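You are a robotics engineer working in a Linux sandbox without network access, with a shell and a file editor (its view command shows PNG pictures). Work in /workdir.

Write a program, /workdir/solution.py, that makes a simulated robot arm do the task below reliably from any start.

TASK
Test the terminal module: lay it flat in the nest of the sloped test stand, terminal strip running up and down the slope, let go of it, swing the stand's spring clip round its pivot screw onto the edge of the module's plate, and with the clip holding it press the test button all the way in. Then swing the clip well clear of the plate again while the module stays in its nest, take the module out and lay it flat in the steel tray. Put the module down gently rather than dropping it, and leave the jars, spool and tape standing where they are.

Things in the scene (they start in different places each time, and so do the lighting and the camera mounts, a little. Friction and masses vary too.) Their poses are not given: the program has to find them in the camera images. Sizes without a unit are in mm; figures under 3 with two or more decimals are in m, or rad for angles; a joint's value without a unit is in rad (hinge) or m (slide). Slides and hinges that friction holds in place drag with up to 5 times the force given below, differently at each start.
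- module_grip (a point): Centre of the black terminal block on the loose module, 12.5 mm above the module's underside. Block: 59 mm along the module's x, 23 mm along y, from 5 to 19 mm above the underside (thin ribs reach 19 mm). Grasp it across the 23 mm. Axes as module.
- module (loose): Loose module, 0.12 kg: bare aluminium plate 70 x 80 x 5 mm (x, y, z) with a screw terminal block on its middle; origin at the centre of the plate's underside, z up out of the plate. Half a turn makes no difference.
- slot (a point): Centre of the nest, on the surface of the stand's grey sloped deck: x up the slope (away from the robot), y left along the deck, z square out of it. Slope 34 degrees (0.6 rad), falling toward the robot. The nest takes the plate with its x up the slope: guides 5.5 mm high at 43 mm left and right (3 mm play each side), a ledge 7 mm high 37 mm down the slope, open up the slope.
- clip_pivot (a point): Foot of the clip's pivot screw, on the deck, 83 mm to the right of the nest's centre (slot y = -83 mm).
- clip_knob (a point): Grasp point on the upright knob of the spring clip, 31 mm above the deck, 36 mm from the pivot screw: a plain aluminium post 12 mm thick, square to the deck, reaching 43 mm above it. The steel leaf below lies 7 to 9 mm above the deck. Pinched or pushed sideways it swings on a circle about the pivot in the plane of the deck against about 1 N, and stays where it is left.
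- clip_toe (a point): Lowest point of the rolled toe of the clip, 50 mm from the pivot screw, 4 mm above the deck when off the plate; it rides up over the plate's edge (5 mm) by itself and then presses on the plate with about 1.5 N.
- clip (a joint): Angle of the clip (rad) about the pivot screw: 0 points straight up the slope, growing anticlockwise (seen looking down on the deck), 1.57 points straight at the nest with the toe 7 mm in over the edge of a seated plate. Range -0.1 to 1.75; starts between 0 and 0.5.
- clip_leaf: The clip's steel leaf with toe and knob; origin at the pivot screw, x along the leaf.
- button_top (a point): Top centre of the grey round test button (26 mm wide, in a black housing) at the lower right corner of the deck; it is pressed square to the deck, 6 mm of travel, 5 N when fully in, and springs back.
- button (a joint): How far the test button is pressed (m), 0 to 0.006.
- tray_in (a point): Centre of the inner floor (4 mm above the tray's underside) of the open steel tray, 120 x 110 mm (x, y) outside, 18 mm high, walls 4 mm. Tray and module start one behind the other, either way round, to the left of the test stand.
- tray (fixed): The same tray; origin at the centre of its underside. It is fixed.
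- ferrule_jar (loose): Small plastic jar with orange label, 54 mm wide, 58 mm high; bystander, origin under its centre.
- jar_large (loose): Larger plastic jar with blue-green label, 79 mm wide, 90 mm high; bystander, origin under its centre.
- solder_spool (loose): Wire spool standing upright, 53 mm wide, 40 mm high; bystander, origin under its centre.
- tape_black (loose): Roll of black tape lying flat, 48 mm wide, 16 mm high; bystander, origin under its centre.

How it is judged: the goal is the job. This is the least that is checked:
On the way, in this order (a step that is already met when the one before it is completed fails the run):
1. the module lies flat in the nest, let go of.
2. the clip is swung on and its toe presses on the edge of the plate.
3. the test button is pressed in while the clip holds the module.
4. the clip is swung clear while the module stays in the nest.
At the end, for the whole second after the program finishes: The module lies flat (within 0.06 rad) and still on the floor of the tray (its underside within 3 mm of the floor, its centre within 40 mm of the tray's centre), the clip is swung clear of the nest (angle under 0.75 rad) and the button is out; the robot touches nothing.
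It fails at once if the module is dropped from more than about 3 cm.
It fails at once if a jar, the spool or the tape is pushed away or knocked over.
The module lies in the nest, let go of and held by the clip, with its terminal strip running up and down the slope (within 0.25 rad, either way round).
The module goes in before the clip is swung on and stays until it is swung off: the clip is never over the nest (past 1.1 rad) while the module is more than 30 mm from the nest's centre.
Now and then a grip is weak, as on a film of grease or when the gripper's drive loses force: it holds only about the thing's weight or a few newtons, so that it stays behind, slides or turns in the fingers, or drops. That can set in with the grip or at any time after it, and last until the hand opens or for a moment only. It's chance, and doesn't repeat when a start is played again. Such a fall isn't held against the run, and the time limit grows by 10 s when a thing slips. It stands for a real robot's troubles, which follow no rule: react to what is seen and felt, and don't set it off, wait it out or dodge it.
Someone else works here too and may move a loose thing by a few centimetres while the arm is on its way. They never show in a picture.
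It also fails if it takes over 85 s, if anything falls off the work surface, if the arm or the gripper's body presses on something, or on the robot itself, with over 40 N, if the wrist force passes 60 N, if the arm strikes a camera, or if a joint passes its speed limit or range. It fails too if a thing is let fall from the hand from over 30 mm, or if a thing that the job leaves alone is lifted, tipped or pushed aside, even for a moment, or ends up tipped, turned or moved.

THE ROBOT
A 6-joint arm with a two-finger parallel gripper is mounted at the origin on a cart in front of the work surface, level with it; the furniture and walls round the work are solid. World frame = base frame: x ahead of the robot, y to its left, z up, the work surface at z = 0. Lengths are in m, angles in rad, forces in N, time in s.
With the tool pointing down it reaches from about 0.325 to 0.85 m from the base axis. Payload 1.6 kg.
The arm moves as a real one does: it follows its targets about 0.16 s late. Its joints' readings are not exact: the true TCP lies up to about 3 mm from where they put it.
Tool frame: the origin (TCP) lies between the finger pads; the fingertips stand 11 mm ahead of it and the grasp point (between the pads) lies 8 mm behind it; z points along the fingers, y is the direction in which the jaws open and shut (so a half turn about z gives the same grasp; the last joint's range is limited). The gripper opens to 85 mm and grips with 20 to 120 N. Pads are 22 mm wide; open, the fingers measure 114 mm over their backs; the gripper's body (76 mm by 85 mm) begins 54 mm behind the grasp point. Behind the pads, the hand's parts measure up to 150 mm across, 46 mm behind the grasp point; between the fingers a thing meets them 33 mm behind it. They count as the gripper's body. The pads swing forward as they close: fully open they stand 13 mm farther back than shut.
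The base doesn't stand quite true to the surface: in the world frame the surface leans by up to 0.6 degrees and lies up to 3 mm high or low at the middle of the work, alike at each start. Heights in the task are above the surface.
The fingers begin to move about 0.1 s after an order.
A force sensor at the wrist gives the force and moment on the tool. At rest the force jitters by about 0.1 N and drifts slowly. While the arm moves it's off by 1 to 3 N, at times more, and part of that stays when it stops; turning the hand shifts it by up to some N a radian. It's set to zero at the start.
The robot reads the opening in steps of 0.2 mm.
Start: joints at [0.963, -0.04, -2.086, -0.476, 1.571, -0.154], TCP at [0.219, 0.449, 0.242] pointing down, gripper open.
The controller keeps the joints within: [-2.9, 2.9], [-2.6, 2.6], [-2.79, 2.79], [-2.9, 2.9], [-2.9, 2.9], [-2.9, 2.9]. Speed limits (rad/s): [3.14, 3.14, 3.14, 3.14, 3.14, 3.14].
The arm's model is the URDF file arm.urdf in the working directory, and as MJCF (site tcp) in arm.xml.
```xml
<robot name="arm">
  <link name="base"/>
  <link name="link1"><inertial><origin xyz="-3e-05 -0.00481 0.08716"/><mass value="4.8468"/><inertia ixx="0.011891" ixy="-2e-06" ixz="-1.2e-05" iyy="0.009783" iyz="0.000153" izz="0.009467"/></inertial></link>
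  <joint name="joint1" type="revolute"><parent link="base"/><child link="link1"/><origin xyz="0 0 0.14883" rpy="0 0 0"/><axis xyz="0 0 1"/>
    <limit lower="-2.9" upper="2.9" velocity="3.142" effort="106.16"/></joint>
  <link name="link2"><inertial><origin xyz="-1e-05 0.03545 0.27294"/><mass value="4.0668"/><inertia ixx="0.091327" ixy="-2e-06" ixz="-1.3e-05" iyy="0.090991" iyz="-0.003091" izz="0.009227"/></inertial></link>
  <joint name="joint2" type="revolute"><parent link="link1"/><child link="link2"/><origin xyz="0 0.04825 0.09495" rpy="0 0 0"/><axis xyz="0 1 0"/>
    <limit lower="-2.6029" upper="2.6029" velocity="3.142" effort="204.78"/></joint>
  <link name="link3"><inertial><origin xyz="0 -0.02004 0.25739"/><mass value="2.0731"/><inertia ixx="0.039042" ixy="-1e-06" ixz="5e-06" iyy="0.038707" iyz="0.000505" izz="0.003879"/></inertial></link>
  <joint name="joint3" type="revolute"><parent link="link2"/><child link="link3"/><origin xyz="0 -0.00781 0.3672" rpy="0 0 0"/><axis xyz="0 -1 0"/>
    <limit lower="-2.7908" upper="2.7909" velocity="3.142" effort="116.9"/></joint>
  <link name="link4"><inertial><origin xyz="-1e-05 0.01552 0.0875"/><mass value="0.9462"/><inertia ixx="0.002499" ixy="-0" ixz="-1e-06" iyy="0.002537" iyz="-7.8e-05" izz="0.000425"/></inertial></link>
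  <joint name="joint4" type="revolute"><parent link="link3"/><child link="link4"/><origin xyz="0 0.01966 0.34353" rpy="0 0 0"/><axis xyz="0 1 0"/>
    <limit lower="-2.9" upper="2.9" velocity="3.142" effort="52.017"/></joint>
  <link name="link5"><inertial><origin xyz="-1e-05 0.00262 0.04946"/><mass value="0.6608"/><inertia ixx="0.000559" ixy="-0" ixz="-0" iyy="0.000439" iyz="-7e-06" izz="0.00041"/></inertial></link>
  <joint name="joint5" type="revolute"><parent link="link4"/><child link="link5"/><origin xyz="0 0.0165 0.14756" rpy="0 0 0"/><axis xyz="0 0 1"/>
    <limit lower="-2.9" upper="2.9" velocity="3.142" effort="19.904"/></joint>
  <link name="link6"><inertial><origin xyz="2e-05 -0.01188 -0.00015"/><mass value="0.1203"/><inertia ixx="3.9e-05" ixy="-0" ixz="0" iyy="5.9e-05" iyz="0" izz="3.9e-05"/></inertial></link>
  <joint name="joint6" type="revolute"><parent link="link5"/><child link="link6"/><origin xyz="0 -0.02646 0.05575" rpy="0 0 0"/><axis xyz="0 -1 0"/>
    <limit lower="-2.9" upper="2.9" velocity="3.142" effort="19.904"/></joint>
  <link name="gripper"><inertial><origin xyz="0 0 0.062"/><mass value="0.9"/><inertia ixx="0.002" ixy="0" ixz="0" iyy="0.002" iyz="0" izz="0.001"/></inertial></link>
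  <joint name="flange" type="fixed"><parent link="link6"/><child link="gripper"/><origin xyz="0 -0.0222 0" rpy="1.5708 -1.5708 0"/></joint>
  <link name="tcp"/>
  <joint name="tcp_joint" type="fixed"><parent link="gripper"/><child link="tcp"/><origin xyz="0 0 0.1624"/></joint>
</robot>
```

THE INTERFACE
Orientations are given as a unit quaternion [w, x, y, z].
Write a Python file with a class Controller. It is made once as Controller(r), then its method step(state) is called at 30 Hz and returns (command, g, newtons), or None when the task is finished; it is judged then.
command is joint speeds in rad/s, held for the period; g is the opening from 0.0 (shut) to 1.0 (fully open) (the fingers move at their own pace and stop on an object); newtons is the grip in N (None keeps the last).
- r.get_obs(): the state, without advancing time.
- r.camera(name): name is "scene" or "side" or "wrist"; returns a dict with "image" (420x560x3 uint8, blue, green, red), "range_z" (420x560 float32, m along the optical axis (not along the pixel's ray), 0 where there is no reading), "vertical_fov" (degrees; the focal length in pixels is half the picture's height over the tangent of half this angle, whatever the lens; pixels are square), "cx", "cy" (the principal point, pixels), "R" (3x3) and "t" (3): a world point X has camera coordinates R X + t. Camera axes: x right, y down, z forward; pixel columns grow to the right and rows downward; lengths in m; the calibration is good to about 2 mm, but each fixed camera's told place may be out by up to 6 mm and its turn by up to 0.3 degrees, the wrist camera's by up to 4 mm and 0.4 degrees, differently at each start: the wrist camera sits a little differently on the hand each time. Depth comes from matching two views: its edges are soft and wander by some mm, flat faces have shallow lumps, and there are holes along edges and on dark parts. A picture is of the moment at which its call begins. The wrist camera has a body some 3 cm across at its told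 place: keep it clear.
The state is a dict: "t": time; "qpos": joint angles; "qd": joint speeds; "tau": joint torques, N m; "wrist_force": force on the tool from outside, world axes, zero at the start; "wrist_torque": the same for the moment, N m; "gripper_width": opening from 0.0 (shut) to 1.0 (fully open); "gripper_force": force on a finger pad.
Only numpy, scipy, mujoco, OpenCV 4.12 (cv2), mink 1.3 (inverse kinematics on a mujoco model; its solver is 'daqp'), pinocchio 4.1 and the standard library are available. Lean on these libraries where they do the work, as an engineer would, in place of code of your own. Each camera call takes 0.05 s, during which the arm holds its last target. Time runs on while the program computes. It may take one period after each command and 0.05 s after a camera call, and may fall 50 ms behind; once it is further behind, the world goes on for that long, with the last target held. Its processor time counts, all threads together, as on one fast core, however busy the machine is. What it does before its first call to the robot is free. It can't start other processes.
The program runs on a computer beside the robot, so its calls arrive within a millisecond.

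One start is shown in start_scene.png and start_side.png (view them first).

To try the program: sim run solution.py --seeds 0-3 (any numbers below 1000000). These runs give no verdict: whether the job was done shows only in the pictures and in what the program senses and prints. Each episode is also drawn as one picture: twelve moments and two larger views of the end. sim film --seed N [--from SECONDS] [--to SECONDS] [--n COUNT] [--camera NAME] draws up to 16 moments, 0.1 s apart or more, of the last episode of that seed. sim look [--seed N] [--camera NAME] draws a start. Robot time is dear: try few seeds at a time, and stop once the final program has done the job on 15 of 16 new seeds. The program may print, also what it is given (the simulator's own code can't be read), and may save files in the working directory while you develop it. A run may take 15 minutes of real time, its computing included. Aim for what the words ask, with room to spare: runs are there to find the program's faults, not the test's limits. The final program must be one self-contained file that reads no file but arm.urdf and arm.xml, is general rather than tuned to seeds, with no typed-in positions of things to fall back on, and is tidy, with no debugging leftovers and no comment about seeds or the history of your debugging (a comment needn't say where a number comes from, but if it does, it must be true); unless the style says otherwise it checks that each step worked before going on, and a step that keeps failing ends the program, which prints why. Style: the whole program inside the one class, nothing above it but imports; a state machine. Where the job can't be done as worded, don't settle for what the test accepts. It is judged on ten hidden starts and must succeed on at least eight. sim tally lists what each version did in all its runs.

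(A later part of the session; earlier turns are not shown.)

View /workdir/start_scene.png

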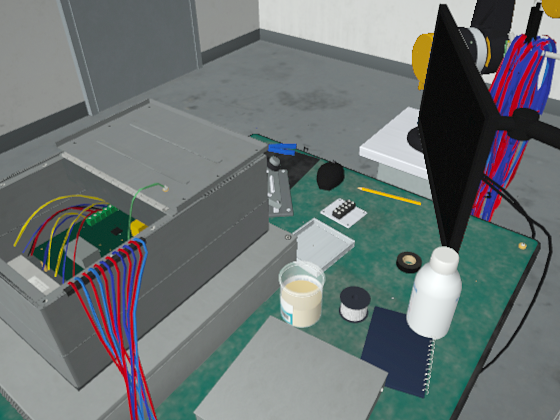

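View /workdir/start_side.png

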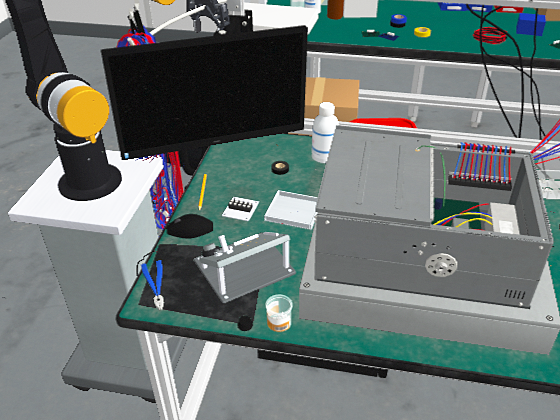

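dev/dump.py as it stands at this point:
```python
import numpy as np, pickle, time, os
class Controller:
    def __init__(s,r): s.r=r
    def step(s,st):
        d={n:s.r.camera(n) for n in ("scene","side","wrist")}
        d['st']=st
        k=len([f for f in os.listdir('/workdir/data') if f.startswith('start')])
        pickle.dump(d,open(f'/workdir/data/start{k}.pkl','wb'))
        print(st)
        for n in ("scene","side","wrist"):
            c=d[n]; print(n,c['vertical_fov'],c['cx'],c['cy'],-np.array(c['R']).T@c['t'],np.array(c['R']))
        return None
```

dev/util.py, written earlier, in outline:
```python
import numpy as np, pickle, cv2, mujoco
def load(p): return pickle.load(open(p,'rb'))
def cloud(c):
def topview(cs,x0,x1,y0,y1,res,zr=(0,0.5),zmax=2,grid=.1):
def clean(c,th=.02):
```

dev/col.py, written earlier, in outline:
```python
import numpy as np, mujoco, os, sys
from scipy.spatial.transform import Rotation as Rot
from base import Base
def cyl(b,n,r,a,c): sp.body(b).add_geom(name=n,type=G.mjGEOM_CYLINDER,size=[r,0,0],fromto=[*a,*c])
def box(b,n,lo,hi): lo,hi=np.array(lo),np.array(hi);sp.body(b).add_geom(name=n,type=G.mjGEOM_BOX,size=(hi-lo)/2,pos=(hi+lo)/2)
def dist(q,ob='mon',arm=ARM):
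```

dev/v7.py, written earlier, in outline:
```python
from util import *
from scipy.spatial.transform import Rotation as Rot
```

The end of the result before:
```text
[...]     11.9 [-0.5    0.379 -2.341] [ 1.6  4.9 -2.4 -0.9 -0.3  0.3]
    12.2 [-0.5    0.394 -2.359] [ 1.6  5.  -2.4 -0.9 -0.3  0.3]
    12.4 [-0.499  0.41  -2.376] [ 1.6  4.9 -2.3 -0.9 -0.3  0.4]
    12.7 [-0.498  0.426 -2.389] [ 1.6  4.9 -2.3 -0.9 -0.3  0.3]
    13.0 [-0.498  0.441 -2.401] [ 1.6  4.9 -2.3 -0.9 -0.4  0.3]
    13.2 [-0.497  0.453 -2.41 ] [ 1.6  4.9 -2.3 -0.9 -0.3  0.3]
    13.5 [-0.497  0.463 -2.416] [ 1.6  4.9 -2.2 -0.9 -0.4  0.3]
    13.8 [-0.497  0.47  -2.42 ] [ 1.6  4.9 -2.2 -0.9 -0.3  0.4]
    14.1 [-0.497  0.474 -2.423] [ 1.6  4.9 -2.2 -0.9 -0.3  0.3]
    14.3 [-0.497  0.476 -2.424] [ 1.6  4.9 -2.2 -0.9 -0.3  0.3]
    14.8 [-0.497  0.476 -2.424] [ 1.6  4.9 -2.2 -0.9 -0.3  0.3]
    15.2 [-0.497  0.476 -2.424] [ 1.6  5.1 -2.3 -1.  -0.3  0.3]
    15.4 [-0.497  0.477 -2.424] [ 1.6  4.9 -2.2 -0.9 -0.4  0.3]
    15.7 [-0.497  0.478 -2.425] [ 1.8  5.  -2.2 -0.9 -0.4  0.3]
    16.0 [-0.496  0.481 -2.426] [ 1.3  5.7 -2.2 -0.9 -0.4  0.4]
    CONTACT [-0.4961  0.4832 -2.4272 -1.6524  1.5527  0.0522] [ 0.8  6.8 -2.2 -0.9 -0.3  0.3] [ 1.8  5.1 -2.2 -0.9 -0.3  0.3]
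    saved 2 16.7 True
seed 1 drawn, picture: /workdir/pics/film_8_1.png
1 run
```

```bash
cd /workdir/dev; cat > e2.txt <<'E'
class Controller(Base):
    TAG='c'
    def run(s):
        T=s.fk(s.q);T[:3,3]=[.165,.41,.27]
        yield from s.movel(T,1.)
        T[:3,3]=[.14,.34,.46]
        yield from s.movel(T,1.2)
        q=s.q.copy();q[0]=-.5;q[5]=0
        yield from s.movej(q,1.8)
        Q=lambda a,b:np.array([a,b,b-1.45,0,1.571,0])
        yield from s.movej(Q(-.8,.2),1.5)
        for a,b in((-.8,.30),(-.65,.36),(-.35,.47),(-.15,.58)):
            yield from s.movej(Q(a,min(s.q[1],b)),.5)
            yield from s.movej(Q(a,b),.6)
            for i in range(200):
                b+=.05/30
                r=s.log[-1]['res']
                if i>15 and r[1]-np.median([l['res'][1] for l in s.log[-12:-4]])>1.:
                    print('contact',[(l['qpos'][:2].round(4).tolist(),l['res'][:2].round(1).tolist()) for l in s.log[-5:]]);break
                yield Q(a,b)
            else: print('none',a,b)
            yield from s.movej(Q(a,b-.06),.3)
        yield from s.movej(s.ik(s.pose([.55,-.03,.36],-.1),s.q),1.5)
        yield from s.wait(.4)
        s.shot('ch',('wrist',))
        yield from s.movel(s.pose([.56,.0,.2],0),1.5)
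        yield from s.wait(.4)
        s.shot('ch',('wrist',))
        yield from s.movel(s.pose([.55,.0,.1],0),1.5)
        yield from s.wait(.4)
        s.shot('mod',('wrist',))
        yield from s.movel(s.pose([.55,.0,.045],0),1.5)
        yield from s.wait(.4)
        s.shot('mod',('wrist',))
        for g in(.6,.4,.27,0):
            s.g=g
            yield from s.wait(.8)
            s.shot('g',('wrist',))
E
cat base.py e2.txt > e2.py; cd ..; sim run dev/e2.py --seeds 1; sed -i '/print/d;/for n in ("scene","side","wrist"):$/d' dev/dump.py; sed -i "s/k=len.*/k=int(abs(d['side']['t'][0])*1e6)/" dev/dump.py; sim run dev/dump.py --seeds 3-14 | tail -1; ls data
```

```text
seed 1: ran (32.03 s)
  peaks (forces smoothed over 0.04 s; joint_speed as a share of its limit): {'wrist_N': 3.2, 'joint_speed': 0.48}
  printed:
    contact [([-0.7994, 0.3559], [-1.7, 5.8]), ([-0.7995, 0.3576], [-1.8, 5.8]), ([-0.7995, 0.3593], [-1.8, 5.8]), ([-0.7996, 0.3609], [-1.9, 6.1]), ([-0.7997, 0.3625], [-2.2, 6.9])]
    contact [([-0.6511, 0.3993], [1.5, 5.9]), ([-0.6511, 0.4009], [1.5, 5.9]), ([-0.6511, 0.4026], [1.5, 6.0]), ([-0.6511, 0.4042], [1.5, 6.5]), ([-0.6511, 0.4057], [1.2, 7.6])]
    contact [([-0.3511, 0.5759], [0.9, 6.3]), ([-0.3511, 0.5776], [0.9, 6.3]), ([-0.3511, 0.5793], [0.9, 6.5]), ([-0.3511, 0.5809], [0.9, 6.9]), ([-0.3511, 0.5824], [0.9, 7.8])]
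    contact [([-0.1511, 0.7443], [1.4, 6.7]), ([-0.1511, 0.7459], [1.4, 6.7]), ([-0.1511, 0.7476], [1.4, 6.8]), ([-0.1511, 0.7492], [1.1, 7.4]), ([-0.151, 0.7507], [0.6, 8.5])]
    saved 3 30.6833 True
seed 1 drawn, picture: /workdir/pics/film_9_1.png
1 run
12 run
a_01_start.pkl
a_02_up.pkl
a_03_sw.pkl
a_04_sw.pkl
a_05_sw.pkl
a_06_sw.pkl
a_07_high.pkl
a_08_table.pkl
a_09_s0.pkl
b_01_h.pkl
b_02_end.pkl
b_02_t3.pkl
b_03_end.pkl
c_01_ch.pkl
c_02_ch.pkl
c_03_mod.pkl
c_04_mod.pkl
c_05_g.pkl
c_06_g.pkl
c_07_g.pkl
c_08_g.pkl
ex0.pkl
ex1.pkl
ex2.pkl
ex3.pkl
start0.pkl
start1.pkl
start2.pkl
start509648.pkl
start514774.pkl
start514969.pkl
start520518.pkl
start522527.pkl
start527974.pkl
start530605.pkl
start531577.pkl
start531578.pkl
start535361.pkl
start538028.pkl
start542819.pkl
```

```bash
cd /workdir/dev; cat > v8.py <<'E'
from util import *
import glob
np.set_printoptions(precision=3,suppress=True,linewidth=200)
cs=[load(f)['wrist'] for f in ['../data/c_01_ch.pkl','../data/c_02_ch.pkl','../data/a_07_high.pkl','../data/a_08_table.pkl','../data/a_09_s0.pkl','../data/a_05_sw.pkl']]
d=load('../data/a_01_start.pkl')
P,C=map(np.concatenate,zip(*[clean(c,.03) for c in cs]))
P2,C2=clean(d['scene']);k=(P2[:,0]>.6)&(P2[:,2]>.01);P=np.r_[P,P2[k]];C=np.r_[C,C2[k]]
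k=(P[:,2]>-.02)&((P[:,2]<.12)|(P[:,0]>.61));P=P[k];C=C[k];o=np.argsort(P[:,2]);P=P[o];C=C[o]
H=cv2.applyColorMap(np.clip(P[:,2]/.15*255,0,255).astype('u1')[:,None],cv2.COLORMAP_TURBO)[:,0]
a=scat(P,H,0,1,.25,.8,-.42,.28,.0008)
k=(P[:,1]<-.07)&(P[:,1]>-.3)&(P[:,0]>.58)
b=scat(P[k],C[k],0,2,.55,.8,-.02,.33,.0008)
k=(P[:,0]>.615)&(P[:,0]<.8)
c=scat(P[k],C[k],1,2,-.15,.2,-.02,.33,.0008)
b=np.pad(b,((0,0),(0,c.shape[1]-b.shape[1]),(0,0)));r=np.vstack([b,c]);h=min(len(a),len(r))
cv2.imwrite('../pics/a.png',np.hstack([a[:h],r[:h]]))
cv2.imwrite('../pics/b.png',np.vstack([np.hstack([load(f)['wrist']['image'] for f in sorted(glob.glob('../data/c_*'))[i:i+3]]) for i in(1,5)]))
for f in sorted(glob.glob('../data/start*')):
    d=load(f);P,C=clean(d['side'],.05)
    k=(P[:,0]>.37)&(P[:,0]<.61)&(P[:,1]<-.08)&(P[:,1]>-.34)&(P[:,2]>.035)&(P[:,2]<.115);Q=P[k]
    best=(0,)
    for yaw in np.arange(-1.1,-.2,.02):
        n=np.array([-np.sin(.6)*np.cos(yaw),-np.sin(.6)*np.sin(yaw),np.cos(.6)]);h=Q@n
        hs,e=np.histogram(h,np.arange(h.min(),h.max(),.001));hs=np.convolve(hs,np.ones(4),'same')
        if hs.max()>best[0]:best=(hs.max(),yaw,n,e[hs.argmax()])
    _,yaw,n,e=best;D=Q[abs(Q@n-e)<.003];y=np.array([-np.sin(yaw),np.cos(yaw),0]);x=np.cross(y,n)
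    c=x*(np.percentile(D@x,99.5)-.064)+y*(np.percentile(D@y,[1,99]).mean()+.024)+n*e
    k=(P[:,0]>.36)&(P[:,0]<.625)&(abs(P[:,1])<.095)&(P[:,2]<.03)
    dark=k&(C.max(1)<50);mod=np.median(P[dark],0)
    tr=k&(C.min(1)>120)&(np.linalg.norm((P-mod)[:,:2],axis=1)>.058)
    print(f[-12:],'stand',c,'%.2f'%yaw,'r %.3f az %.3f'%(np.hypot(*c[:2]),np.arctan2(c[1],c[0])),'mod',mod[:2],'tray',P[tr].mean(0)[:2])
E
python v8.py
cat > fit.py <<'E'
import numpy as np
from scipy.optimize import least_squares
C=np.array([(-.7995,.360),(-.651,.4028),(-.496,.479),(-.351,.579),(-.151,.748)])
e=np.array([np.cos(.548),np.sin(.548)]);ne=np.array([-e[1],e[0]]);A=np.array([.123,-.021])
def gap(q1,q2,th,s0,w,yl,cap):
    s=np.linspace(s0,.2,2000);P=A+s[:,None]*e+th*ne
    x=P@[np.cos(q1),np.sin(q1)];y=P@[-np.sin(q1),np.cos(q1)];z=.392-.24378
    u=x*np.cos(q2)-z*np.sin(q2)
    if cap: return (np.hypot(u,y-yl)-w).min()
    return np.maximum(u-w,abs(y-yl)-.027).min()
for cap in(0,1):
    r=least_squares(lambda p:[gap(*c,*p,cap)*1e3 for c in C]+[(p[0]-.02)*20,p[1]*20,(p[2]-.035)*20,(p[3]-.083)*20],[.02,0,.035,.083],diff_step=None,x_scale=.01)
    print(cap,r.x,r.fun)
E
python fit.py
```

View /workdir/pics/a.png

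View /workdir/pics/b.png

```text
a/start0.pkl stand [ 0.486 -0.23   0.069] -0.80 r 0.538 az -0.442 mod [0.54  0.074] tray [ 0.472 -0.005]
a/start1.pkl stand [ 0.506 -0.233  0.07 ] -0.82 r 0.557 az -0.432 mod [0.548 0.062] tray [ 0.473 -0.01 ]
a/start2.pkl stand [ 0.501 -0.197  0.069] -0.58 r 0.538 az -0.374 mod [0.554 0.041] tray [ 0.467 -0.025]
rt509648.pkl stand [ 0.525 -0.231  0.071] -0.82 r 0.574 az -0.415 mod [0.587 0.074] tray [ 0.464 -0.013]
rt514774.pkl stand [ 0.505 -0.198  0.07 ] -0.78 r 0.542 az -0.373 mod [0.528 0.067] tray [ 0.472 -0.011]
rt514969.pkl stand [ 0.511 -0.203  0.07 ] -0.74 r 0.549 az -0.378 mod [0.473 0.066] tray [ 0.496 -0.009]
rt520518.pkl stand [ 0.51  -0.23   0.065] -0.56 r 0.560 az -0.424 mod [0.477 0.057] tray [ 0.505 -0.022]
rt522527.pkl stand [ 0.484 -0.226  0.076] -0.84 r 0.535 az -0.436 mod [0.539 0.061] tray [ 0.49  -0.014]
rt527974.pkl stand [ 0.522 -0.234  0.072] -0.84 r 0.572 az -0.421 mod [0.533 0.04 ] tray [ 0.475 -0.029]
rt530605.pkl stand [ 0.504 -0.226  0.073] -0.72 r 0.552 az -0.422 mod [0.505 0.068] tray [ 0.507 -0.024]
rt531577.pkl stand [ 0.481 -0.192  0.068] -0.86 r 0.518 az -0.379 mod [0.543 0.064] tray [ 0.468 -0.019]
rt531578.pkl stand [ 0.514 -0.231  0.068] -0.62 r 0.563 az -0.422 mod [0.508 0.069] tray [ 0.498 -0.018]
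rt535361.pkl stand [ 0.476 -0.24   0.067] -0.66 r 0.534 az -0.467 mod [0.552 0.056] tray [ 0.474 -0.024]
rt538028.pkl stand [ 0.514 -0.205  0.073] -0.76 r 0.554 az -0.379 mod [0.53  0.063] tray [ 0.467 -0.007]
rt542819.pkl stand [ 0.488 -0.201  0.073] -0.56 r 0.528 az -0.391 mod [0.469 0.044] tray [ 0.506 -0.027]
0 [ 0.01382152 -0.012794    0.027642    0.0812112 ] [-0.78716889  0.77911504  1.34476242  0.15765408 -1.83906983 -0.1235696
 -0.25587991 -0.14716001 -0.03577609]
1 [0.03212089 0.0312275  0.0273624  0.0917193 ] [-0.0137425   0.03812674 -0.1471926   0.34872635 -0.22897301  0.24241789
  0.6245499  -0.15275204  0.17438607]
```

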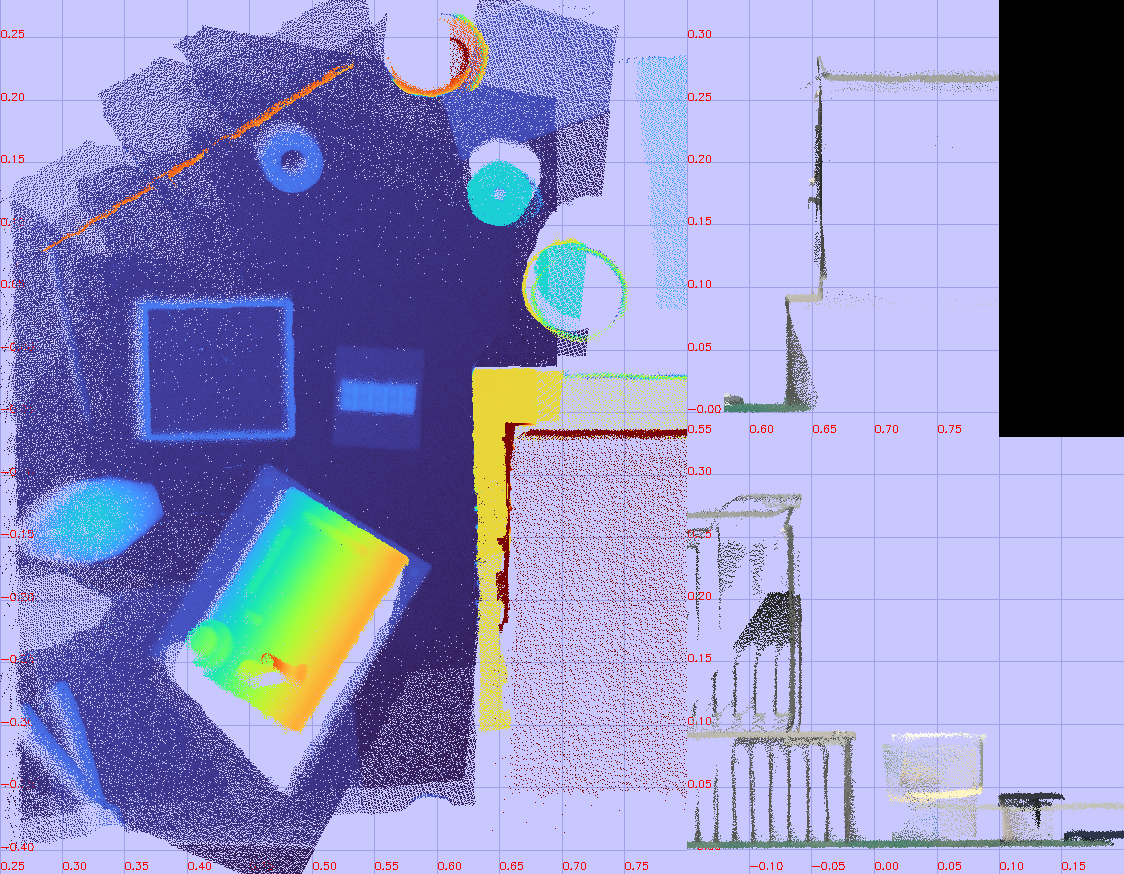

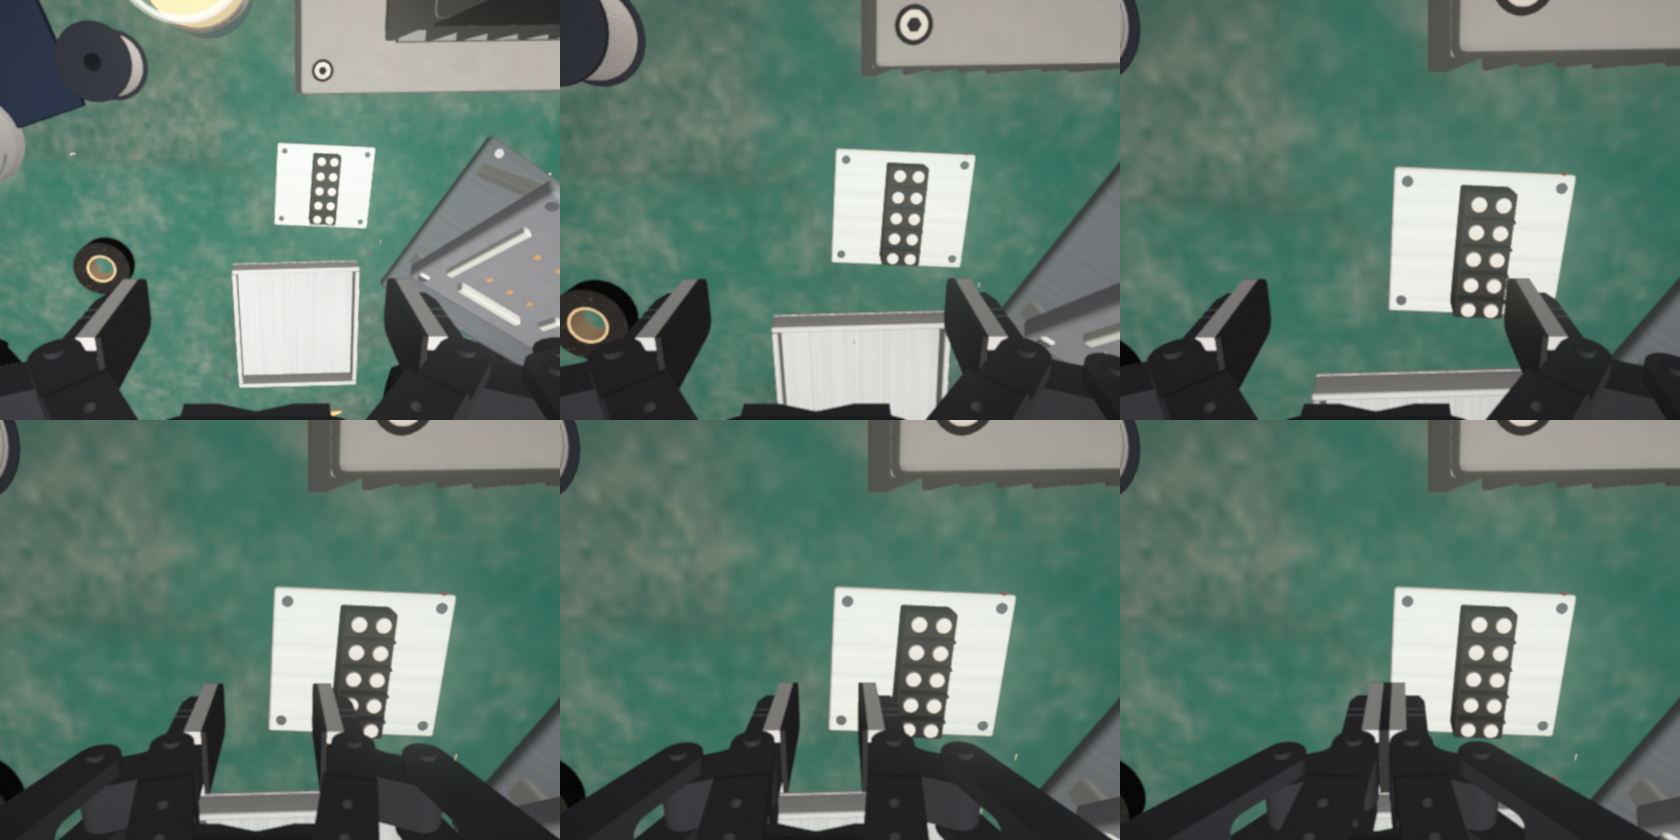

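```bash
cd /workdir/dev; cat > v9.py <<'E'
from col import *
C=np.array([(-.95,.345),(-.7995,.360),(-.651,.4028),(-.496,.479),(-.351,.579),(-.151,.748),(0,.9)])
lim=lambda q1:np.interp(q1,C[:,0],C[:,1])
def pose(p,yaw,tilt,roll=0):
    T=np.eye(4);T[:3,3]=p;T[:3,:3]=Rot.from_euler('ZYX',[yaw,-tilt,np.pi+roll]).as_matrix();return T
for c,yaw in(([.496,-.186,.068],-.55),([.52,-.235,.068],-.84),([.52,-.235,.068],-.56),([.476,-.24,.068],-.7),([.476,-.19,.068],-.84),([.52,-.19,.068],-.84)):
    S=Rot.from_euler('ZY',[yaw,-.6]).as_matrix();c=np.array(c);print(c,yaw)
    def mg(tip,t,roll=0):
        T=pose(c+S@tip,yaw,t,roll);T[:3,3]-=T[:3,2]*.011
        q=b.ik(T,q0);return '%5.0f'%((lim(q[0])-q[1])*1e3)
    ts=(.3,.2,.1,0,-.1,-.2,-.3)
    for dx in(-.015,0,.015):
        print(' nest dx',dx,*[mg([dx,0,.007+.011*np.sin(.6-t)],t) for t in ts])
    for nm,p in(('knob0',[.036,-.083,.025]),('knob1',[0,-.047,.025]),('btn',[-.043,-.083,.018])):
        for roll in(0,-.2,.2):print(' ',nm,'%4.1f'%roll,*[mg(p,t,roll) for t in ts])
E
python v9.py
```

```text
monitor [ 0.123 -0.021] [0.544 0.236]
[ 0.496 -0.186  0.068] -0.55
 nest dx -0.015   -60    26    88   124   137   132   110
 nest dx 0   -37    41    95   126   135   125   100
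 nest dx 0.015   -18    53   101   125   130   117    90
  knob0  0.0    -9    52    89   104   100    80    48
  knob0 -0.2     4    65   104   122   120   103    72
  knob0  0.2   -16    41    75    87    82    60    27
  knob1  0.0   -24    55   107   135   140   128   101
  knob1 -0.2     6    81   131   157   162   149   122
  knob1  0.2   -51    29    80   106   111    98    71
  btn  0.0  -172   -62    18    67    90    91    75
  btn -0.2  -157   -49    30    82   108   112    98
  btn  0.2  -170   -64    10    55    74    73    54
[ 0.52  -0.235  0.068] -0.84
 nest dx -0.015   -99   -38     3    25    29    17    -9
 nest dx 0   -86   -31     5    23    23     8   -20
 nest dx 0.015   -77   -26     5    19    16    -2   -33
  knob0  0.0   -48     3    34    44    37    16   -19
  knob0 -0.2   -16    26    48    52    39    13   -25
  knob0  0.2   -84   -26    10    26    24     6   -25
  knob1  0.0   -61    -1    36    53    52    35     6
  knob1 -0.2    -6    41    69    77    69    46    11
  knob1  0.2  -122   -50    -1    26    34    25     1
  btn  0.0  -173   -83   -18    21    38    35    15
  btn -0.2  -109   -34    17    45    53    43    18
  btn  0.2  -231  -131   -57    -9    15    18     3
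[ 0.52  -0.235  0.068] -0.56
 nest dx -0.015  -126   -55    -5    22    30    21    -3
 nest dx 0  -109   -45    -1    22    26    13   -14
 nest dx 0.015   -96   -37     1    19    20     4   -26
  knob0  0.0   -87   -39   -11    -2   -10   -32   -68
  knob0 -0.2   -88   -37    -6     7     2   -17   -49
  knob0  0.2   -93   -49   -25   -19   -29   -53   -90
  knob1  0.0   -98   -35     6    26    27    12   -18
  knob1 -0.2   -77   -16    25    45    47    33     5
  knob1  0.2  -109   -48    -9     8     7    -9   -39
  btn  0.0  -203  -118   -58   -22    -7   -11   -30
  btn -0.2  -208  -122   -59   -19     0     0   -16
  btn  0.2  -193  -115   -63   -33   -23   -30   -52
[ 0.476 -0.24   0.068] -0.7
 nest dx -0.015  -112   -28    31    65    78    71    49
 nest dx 0   -90   -14    38    67    75    64    39
 nest dx 0.015   -72    -3    42    66    70    56    28
  knob0  0.0   -39    21    58    73    69    49    15
  knob0 -0.2   -36    24    61    76    74    55    23
  knob0  0.2   -38    20    54    66    60    39     4
  knob1  0.0   -65    12    64    90    95    82    54
  knob1 -0.2   -38    33    80   103   106    92    63
  knob1  0.2   -89    -9    44    72    78    66    39
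  btn  0.0  -201   -91   -12    38    60    61    44
  btn -0.2  -189   -84    -7    42    65    67    51
  btn  0.2  -192   -85   -10    36    55    54    35
[ 0.476 -0.19   0.068] -0.84
 nest dx -0.015   -21    56   111   144   156   150   128
 nest dx 0    -2    68   118   146   153   143   119
 nest dx 0.015    13    79   123   146   149   136   108
  knob0  0.0    43   115   159   178   176   157   125
  knob0 -0.2    92   149   181   191   183   159   122
  knob0  0.2    -4    78   131   157   161   146   117
  knob1  0.0    19   101   155   183   188   175   146
  knob1 -0.2    99   159   197   212   208   188   155
  knob1  0.2   -69    32   103   145   162   158   138
  btn  0.0  -159   -28    68   128   158   162   147
  btn -0.2   -54    50   123   165   181   176   154
  btn  0.2  -246   -96    17    91   130   142   132
[ 0.52  -0.19   0.068] -0.84
 nest dx -0.015   -24    34    74    94    96    84    60
 nest dx 0   -13    41    75    91    90    77    50
 nest dx 0.015    -4    45    75    87    84    68    38
  knob0  0.0    14    69   101   112   106    86    52
  knob0 -0.2    65   107   130   133   120    93    55
  knob0  0.2   -40    26    69    91    92    78    49
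  knob1  0.0     5    68   108   127   127   111    81
  knob1 -0.2    83   127   150   155   143   120    85
  knob1  0.2   -82    -5    49    81    93    88    67
  btn  0.0  -123   -27    43    85   103   101    82
  btn -0.2   -31    44    96   124   131   120    95
  btn  0.2  -218  -104   -17    40    71    80    69
```

```bash
cd /workdir/dev; cat > v10.py <<'E'
from util import *
from v7 import ortho
np.set_printoptions(precision=2,suppress=True,linewidth=200)
rows=[]
for f in('c_01_ch','c_06_g','c_08_g'):
    d=load(f'../data/{f}.pkl');c=d['wrist'];P,ok=cloud(c);T=d['T'];Q=((P-T[:3,3])@T[:3,:3])[ok];C=np.clip(c['image'][ok]*2.,0,255).astype('u1')
    k=Q[:,2]<.018;Q=Q[k];C=C[k];print(d['st']['gripper_width']*85)
    rows.append(np.hstack([scat(Q,C,1,2,-.08,.08,-.07,.02,.00025,.01),scat(Q,C,0,2,-.04,.04,-.07,.02,.00025,.01),cv2.resize(c['image'][240:420,120:420],None,fx=2,fy=2,interpolation=cv2.INTER_CUBIC)])[:359])
cv2.imwrite('../pics/a.png',np.vstack(rows))
d=load('../data/c_03_mod.pkl');c=d['wrist'];P,ok=cloud(c);Q=P[ok];C=c['image'][ok]
k=(abs(Q[:,0]-.553)<.05)&(abs(Q[:,1]+.04)<.05)&(Q[:,2]<.03)
T=np.eye(4);T[:3,3]=[.553,-.04,.0]
a=np.vstack([scat(Q[k],C[k],0,2,.5,.61,-.005,.025,.00015,.005)[:199,:730],scat(Q[k],C[k],1,2,-.095,.015,-.005,.025,.00015,.005)[:199,:730]])
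d=load('../data/b_01_h.pkl');c2=d['wrist'];P,ok=cloud(c2)
from scipy.spatial.transform import Rotation as Rot
S=Rot.from_euler('ZY',[-.551,-.5865]).as_matrix();L=(P[ok]-[.4958,-.1861,.0675])@S;C=c2['image'][ok];k=(L[:,1]<-.055)&(L[:,2]<.05)&(L[:,1]>-.11)
a=np.vstack([a,scat(L[k],C[k],0,2,-.08,.066,-.01,.05,.0002,.01)[:,:730]])
bb=np.vstack([cv2.resize(c['image'][130:290,250:430],None,fx=2.5,fy=2.5,interpolation=cv2.INTER_CUBIC)[:398],cv2.resize(c2['image'],(450,338))])[:len(a)]
cv2.imwrite('../pics/b.png',np.hstack([a,bb]))
E
python v10.py
```

View /workdir/pics/a.png

View /workdir/pics/b.png

```text
84.90644028103044
34.00099531615925
0.0
```

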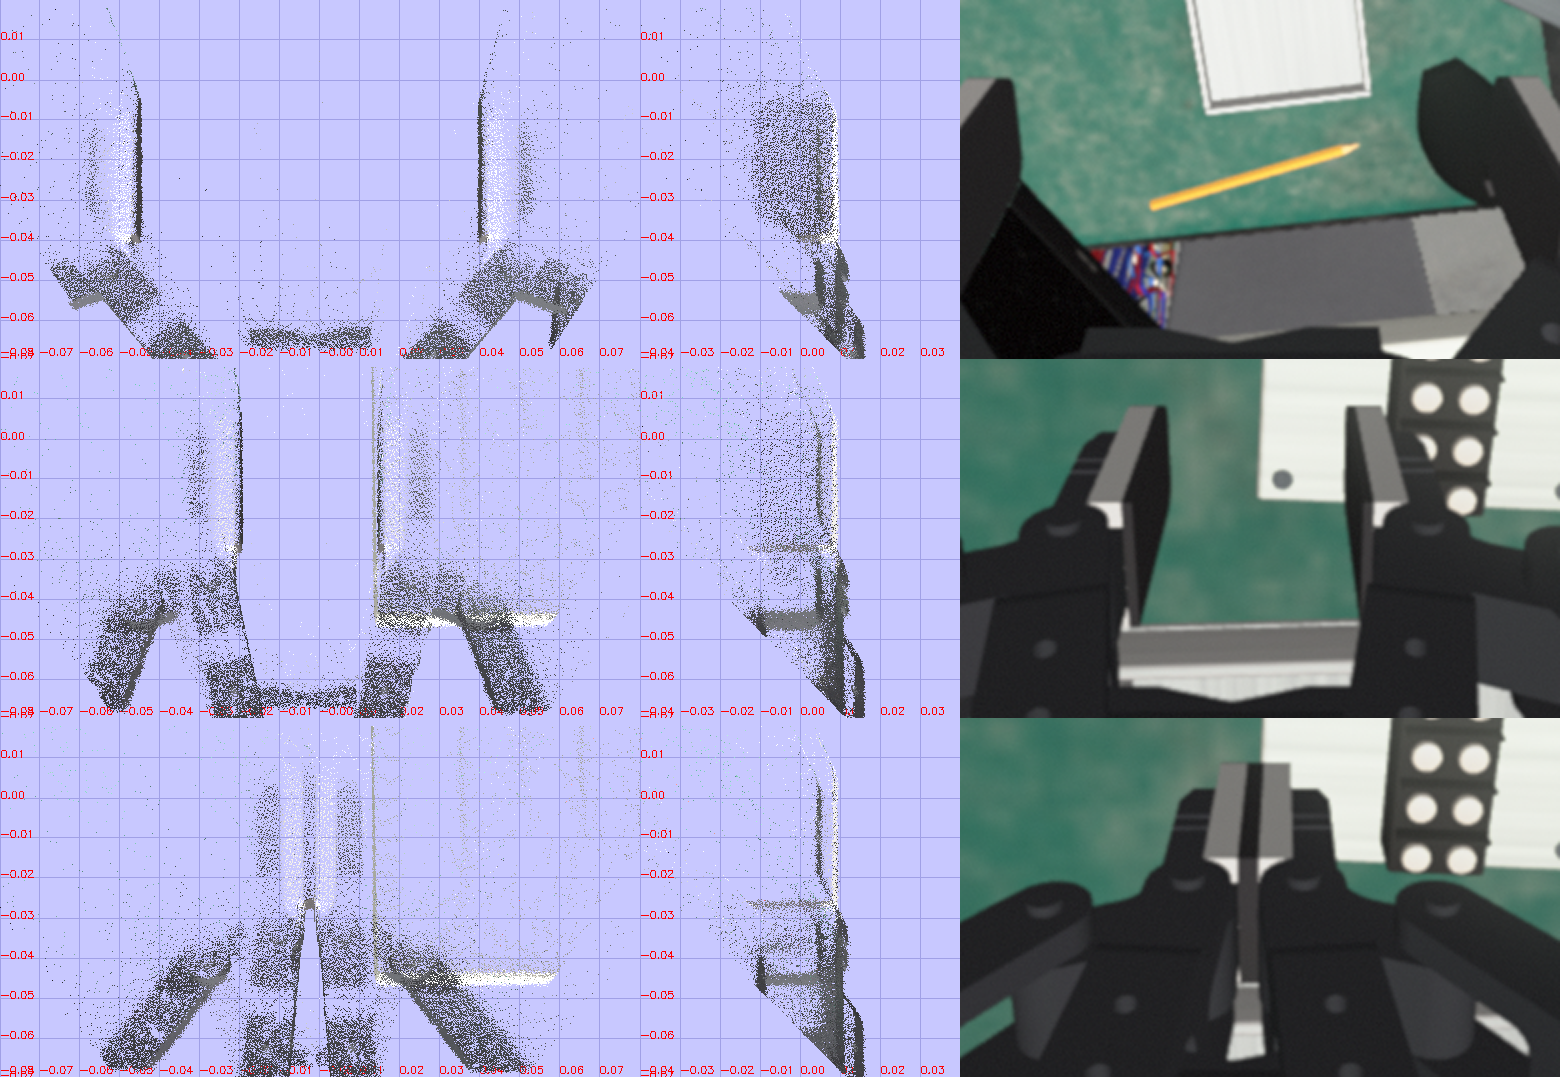

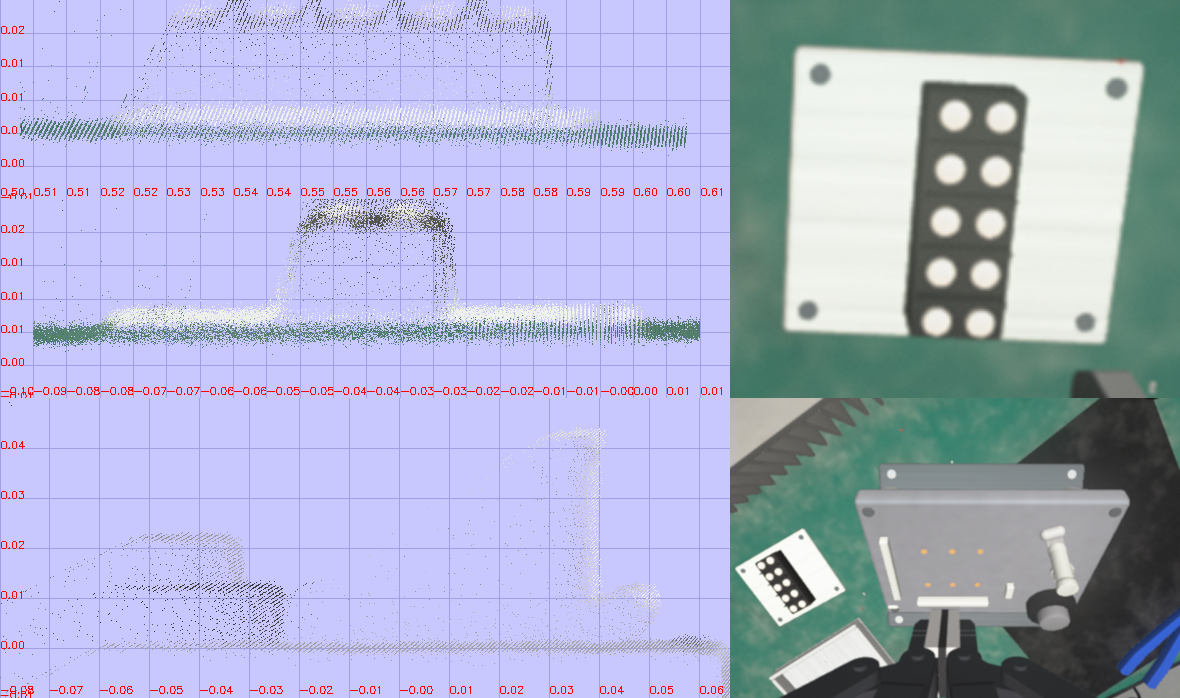

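```bash
cd /workdir/dev; cat > v11.py <<'E'
from util import *
from v7 import ortho
import glob
np.set_printoptions(precision=2,suppress=True,linewidth=200)
for f in sorted(glob.glob('../data/[ac]_0*'))[::2]:
    d=load(f);c=d['wrist'];T=d['T'];Rc=np.array(c['R']).T;pc=-Rc@c['t']
    print(f,T[:3,:3].T@(pc-T[:3,3])*1e3,(T[:3,:3].T@Rc)[:,2]*1e3)
d=load('../data/c_04_mod.pkl');c=d['wrist'];P,ok=cloud(c);g=c['image'].astype(int)
green=ok&(g[...,1]>g[...,2]+25)&(np.linalg.norm(P[...,:2]-[.553,-.04],axis=-1)<.09)&(P[...,2]<.012)
co=np.linalg.lstsq(np.c_[P[green][:,:2],np.ones(green.sum())],P[green][:,2],rcond=None)[0];h=P[...,2]-P[...,:2]@co[:2]-co[2]
near=ok&(np.linalg.norm(P[...,:2]-[.553,-.04],axis=-1)<.04)
w=near&(g.min(-1)>200)
print('plate',np.median(h[w&(h<.008)])*1e3,'screws',np.median(h[w&(h>.012)&(h<.025)])*1e3,'dark',np.percentile(h[near&(g.max(-1)<100)&(h>.012)&(h<.025)],[25,50,75,98])*1e3)
T=np.eye(4);T[:3,3]=[.553,-.04,np.median(P[w&(h<.008)][:,2])]
c=load('../data/c_03_mod.pkl')['wrist']
o=ortho(c,T,-.05,.05,-.05,.05,.0002);G=o.mean(-1)
n,l,s,ce=cv2.connectedComponentsWithStats((G<180).astype('u1'));D=ce[(s[:,4]>200)&(s[:,4]<900)]*.2;print(D,s[:,4]*.04);print(np.linalg.norm(D[:,None]-D,axis=-1))
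cs=max(cv2.findContours((G>180).astype('u1'),0,1)[0],key=len);print(np.array(cv2.minAreaRect(cs)[1])*.2)
log,_=load('../data/ex3.pkl')
m=mujoco.MjModel.from_xml_path('../arm.xml');D=mujoco.MjData(m)
def fk(q):
    D.qpos[:]=q;mujoco.mj_kinematics(m,D);return D.site_xpos[0].copy()
for l in log[-125:-60:2]: print('%.2f'%l['t'],(fk(l['qc'])-fk(l['qpos']))*1e3,l['wrist_force'],'%.1f'%(l['gripper_width']*85))
E
python v11.py
cat > fit2.py <<'E'
from col import *
from scipy.optimize import least_squares
C=np.array([(-.7995,.360),(-.651,.4028),(-.496,.479),(-.351,.579),(-.151,.748)])
sp.body('link2').add_geom(name='c2',type=G.mjGEOM_CAPSULE,size=[.03,0,0],fromto=[0,.04,0,0,.04,.367])
sp.body('link4').add_geom(name='c4',type=G.mjGEOM_CAPSULE,size=[.034,0,0],fromto=[0,.0165,0,0,.0165,.147])
M=sp.compile();D=mujoco.MjData(M)
g=M.geom('c2');mon=M.geom('mon');p0=mon.pos.copy();print(p0,mon.size,yaw)
def dd(q,g):
    D.qpos[:]=q;mujoco.mj_kinematics(M,D);return 1e3*mujoco.mj_geomDistance(M,D,g.id,mon.id,.3,None)
def f(p):
    g.size[0]=p[0]/1e3;g.pos[1]=p[1]/1e3
    return [dd([*c,-1,0,1.57,0],g) for c in C]
r=least_squares(f,[30.,40.]);print(r.x,r.fun)
print(dd(b.ik(b.pose([.469,0,.177],0),q0),M.geom('c4')))
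yaw=-.72;S=Rot.from_euler('ZY',[yaw,-.6]).as_matrix();c=np.array([.46,-.22,.06]);p1=c+S@[0,-.02,.17];p0=np.array([.45,-.15,.22])
for f in(.7,.8,.9):print(dd(b.ik(b.pose(p0+(p1-p0)*f,-.5-.22*f,.1+.2*f),q0),M.geom('c4')))
E
python fit2.py
```

```text
../data/a_01_start.pkl [  72.81    2.88 -130.79] [-288.67    1.16  957.43]
../data/a_03_sw.pkl [  72.81    2.87 -130.79] [-288.66    0.95  957.43]
../data/a_05_sw.pkl [  72.81    2.88 -130.79] [-288.67    1.15  957.43]
../data/a_07_high.pkl [  72.81    2.89 -130.76] [-288.73    1.2   957.41]
../data/a_09_s0.pkl [  72.78    2.65 -130.8 ] [-288.66    1.19  957.43]
../data/c_02_ch.pkl [  72.81    2.88 -130.79] [-288.66    1.15  957.43]
../data/c_04_mod.pkl [  72.81    2.88 -130.79] [-288.67    1.15  957.43]
../data/c_06_g.pkl [  72.81    2.88 -130.79] [-288.67    1.15  957.43]
../data/c_08_g.pkl [  72.81    2.88 -130.78] [-288.68    1.15  957.43]
plate 2.4913666017120173 screws 18.23079607590764 dark [16.06 16.78 18.22 21.21]
[[16.38 19.09]
 [84.2  22.43]
 [13.45 77.28]
 [81.5  80.6 ]] [4226.12 5702.32   16.88   17.88   18.12   18.68]
[[ 0.   67.91 58.26 89.58]
 [67.91  0.   89.52 58.23]
 [58.26 89.52  0.   68.13]
 [89.58 58.23 68.13  0.  ]]
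[79.41 69.72]
26.35 [ -1.61   1.2  -10.7 ] [-2.56 -0.84 -0.53] 84.9
26.42 [ -1.61   1.2  -10.01] [-3.48 -0.48 -0.35] 84.9
26.48 [-1.6   1.2  -9.08] [-3.05  0.34 -0.73] 84.9
26.55 [-1.6   1.19 -7.95] [-3.39 -0.67 -0.45] 84.9
26.62 [-1.6   1.2  -6.69] [-2.83  0.12 -0.74] 84.9
26.68 [-1.6   1.2  -5.39] [-3.1  -0.19  0.26] 84.9
26.75 [-1.61  1.2  -4.13] [-3.36 -0.27  0.08] 84.9
26.82 [-1.63  1.2  -3.04] [-3.24 -0.64  0.11] 84.9
26.88 [-1.65  1.21 -2.21] [-3.03 -0.03  0.25] 84.9
26.95 [-1.67  1.21 -1.77] [-2.87  0.03  0.27] 84.9
27.02 [-1.7   1.21 -1.57] [-2.87 -0.08  0.13] 84.9
27.08 [-1.71  1.21 -1.49] [-2.85 -0.3   0.03] 84.9
27.15 [-1.71  1.21 -1.45] [-2.94 -0.33  0.07] 84.9
27.22 [-1.7   1.21 -1.42] [-2.77 -0.32  0.02] 84.9
27.28 [-1.69  1.21 -1.4 ] [-2.99 -0.33 -0.01] 84.9
27.40 [-1.68  1.21 -1.38] [-2.76 -0.13  0.02] 84.9
27.47 [-1.68  1.21 -1.37] [-3.03 -0.23 -0.12] 81.6
27.53 [-1.67  1.21 -1.37] [-2.93 -0.09 -0.07] 72.8
27.60 [-1.67  1.21 -1.37] [-2.89 -0.26 -0.09] 63.6
27.67 [-1.68  1.21 -1.38] [-2.91 -0.3   0.09] 53.8
27.73 [-1.68  1.21 -1.37] [-2.97 -0.28 -0.05] 51.1
27.80 [-1.68  1.21 -1.37] [-2.95 -0.23 -0.21] 50.9
27.87 [-1.68  1.21 -1.38] [-3.08 -0.15 -0.13] 50.9
27.93 [-1.68  1.21 -1.37] [-2.82 -0.1  -0.02] 50.9
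28.00 [-1.68  1.21 -1.38] [-2.96 -0.28  0.1 ] 50.9
28.07 [-1.68  1.21 -1.37] [-2.93 -0.21  0.11] 50.9
28.13 [-1.68  1.21 -1.37] [-2.83 -0.25  0.01] 50.9
28.25 [-1.68  1.21 -1.37] [-3.01 -0.28 -0.04] 50.9
28.32 [-1.68  1.21 -1.37] [-2.72 -0.34 -0.02] 47.4
28.38 [-1.66  1.2  -1.33] [-2.8  -0.48 -0.15] 37.8
28.45 [-1.65  1.21 -1.31] [-2.88 -0.23  0.09] 34.0
28.52 [-1.66  1.2  -1.31] [-2.82 -0.45  0.11] 34.0
28.58 [-1.65  1.2  -1.3 ] [-2.71 -0.35 -0.14] 34.0
monitor [ 0.123 -0.021] [0.544 0.236]
[0.326 0.12  0.25 ] [0.247 0.015 0.142] 0.5482411111731604
[17.6   23.085] [-0.504  0.367  1.733  0.578 -2.174]
-4.33338207942885
8.382895151129514
1.945026070520675
-4.419780761983502
```

```bash
cd /workdir/dev; python - <<'E'
from util import *
np.set_printoptions(precision=2,suppress=True,linewidth=200)
for n in(3,2):
  log,_=load(f'../data/ex{n}.pkl');last=-9
  for i in range(8,len(log)):
    l=log[i]
    if abs(l['qc']-log[i-8]['qc']).max()<2e-4 and l['t']>last+.5:
        last=l['t'];print('%.1f'%l['t'],l['qpos'],(l['qc']-l['qpos'])*1e3,l['res'].round(1))
log,_=load('../data/ex2.pkl')
for l in log[260:440:20]:print('%.1f'%l['t'],(l['qc']-l['qpos'])*1e3,l['qd']*160,l['wrist_force'])
E
```

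```text
5.7 [-0.8   0.2  -1.25 -0.    1.57  0.  ] [ 0.93  1.15 -2.03  1.79  2.59 -0.  ] [-1.6  5.2  3.1 -0.9  0.4  0.3]
21.3 [-0.19  0.   -1.68 -0.12  1.57 -0.09] [ 0.71 -0.59 -3.51  1.85  1.42 -0.34] [-1.8 -4.4 -3.1 -0.9 -0.2 -0.4]
23.2 [-0.14  0.18 -1.98 -0.6   1.57 -0.14] [ 1.34  0.65 -2.7   1.9   1.55 -0.03] [ 1.6  4.9 -2.9 -0.9 -0.3 -0.3]
25.2 [-0.14  0.37 -2.12 -0.93  1.57 -0.14] [ 1.07  0.36 -2.56  2.07  1.54  0.  ] [-1.8  5.1 -2.6 -0.9 -0.3 -0.3]
27.1 [-0.14  0.52 -2.14 -1.1   1.57 -0.14] [ 1.17  0.32 -2.45  2.11  1.54  0.01] [-1.7  5.3 -2.5 -0.9 -0.2 -0.3]
27.6 [-0.14  0.53 -2.14 -1.1   1.57 -0.14] [ 1.16  0.06 -2.41  2.3   1.53 -0.  ] [-1.7  5.4 -2.5 -0.9 -0.2 -0.3]
28.1 [-0.14  0.53 -2.14 -1.1   1.57 -0.14] [ 1.17  0.05 -2.42  2.31  1.55  0.01] [-1.7  5.6 -2.5 -0.8 -0.2 -0.3]
28.6 [-0.14  0.53 -2.14 -1.1   1.57 -0.14] [ 1.17 -0.08 -2.41  2.3   1.54  0.  ] [-1.6  5.3 -2.5 -0.8 -0.2 -0.3]
29.2 [-0.14  0.53 -2.14 -1.1   1.57 -0.14] [ 1.16 -0.08 -2.41  2.3   1.55  0.  ] [-1.6  5.3 -2.6 -0.7 -0.1 -0.3]
29.7 [-0.14  0.53 -2.14 -1.1   1.57 -0.14] [ 1.16 -0.07 -2.41  2.3   1.54 -0.  ] [-1.6  5.3 -2.6 -0.8 -0.1 -0.3]
30.2 [-0.14  0.53 -2.14 -1.1   1.57 -0.14] [ 1.17 -0.07 -2.42  2.31  1.55  0.  ] [-1.6  5.3 -2.6 -0.7 -0.2 -0.3]
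6.7 [-0.5   0.17 -2.12 -0.72  1.57  0.05] [ 0.85  0.93 -2.65  1.61  2.08  0.54] [-1.7  4.7 -2.8 -0.9  0.2  0.3]
14.6 [-0.5   0.48 -2.42 -1.63  1.55  0.05] [ 1.15  0.07 -2.42  2.19  1.51  0.  ] [ 1.6  4.9 -2.2 -0.9 -0.3  0.3]
15.1 [-0.5   0.48 -2.42 -1.63  1.55  0.05] [ 1.16  0.06 -2.42  2.17  1.51  0.  ] [ 1.6  5.  -2.2 -0.9 -0.4  0.3]
16.7 [-0.5   0.48 -2.42 -1.64  1.55  0.05] [ 0.56 -1.36 -1.63  3.26  1.51 -0.13] [-1.8 -4.6  2.3  0.9 -0.3  0.2]
8.8 [ 1.21  0.17 -2.88  1.38  1.47  0.02] [-0.06  0.33 -0.24 -0.99 -0.01 -0.06] [-4.3   0.79  0.28]
9.5 [ 1.47  0.53 -6.26 -5.92  1.36  0.15] [-0.09  0.53 -3.91 -8.16 -0.5  -0.2 ] [-4.15  1.1   0.13]
10.2 [  2.08   1.73 -10.66 -16.15   1.13   0.19] [  0.48   1.77  -8.62 -19.35  -0.41   0.07] [-3.99  0.8   0.56]
10.8 [  1.47   4.04 -13.65 -25.19   0.9    0.27] [  0.38   4.21 -12.36 -29.91  -0.71   0.51] [-4.35  1.35 -0.07]
11.5 [  1.54   6.96 -14.02 -30.07   0.78   0.28] [  0.05   7.38 -12.76 -34.73  -0.89   0.51] [-4.06  0.93 -0.29]
12.2 [  1.53   8.85 -11.95 -28.84   0.8    0.23] [  0.37   9.31 -10.67 -34.12  -0.8   -0.07] [-4.21  1.08 -0.52]
12.8 [  1.45   8.04  -8.61 -21.28   0.97   0.16] [  0.6    8.53  -6.94 -26.2   -0.67   0.26] [-4.35  1.27 -0.14]
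13.5 [ 1.31  4.6  -5.26 -9.9   1.23  0.07] [  0.23   5.21  -3.52 -14.28  -0.29   0.07] [-4.56  0.96 -0.18]
14.2 [ 1.19  0.92 -2.92 -0.03  1.47  0.02] [ 0.27  1.25 -0.46 -2.7  -0.02  0.14] [-4.19  1.34 -0.49]
```

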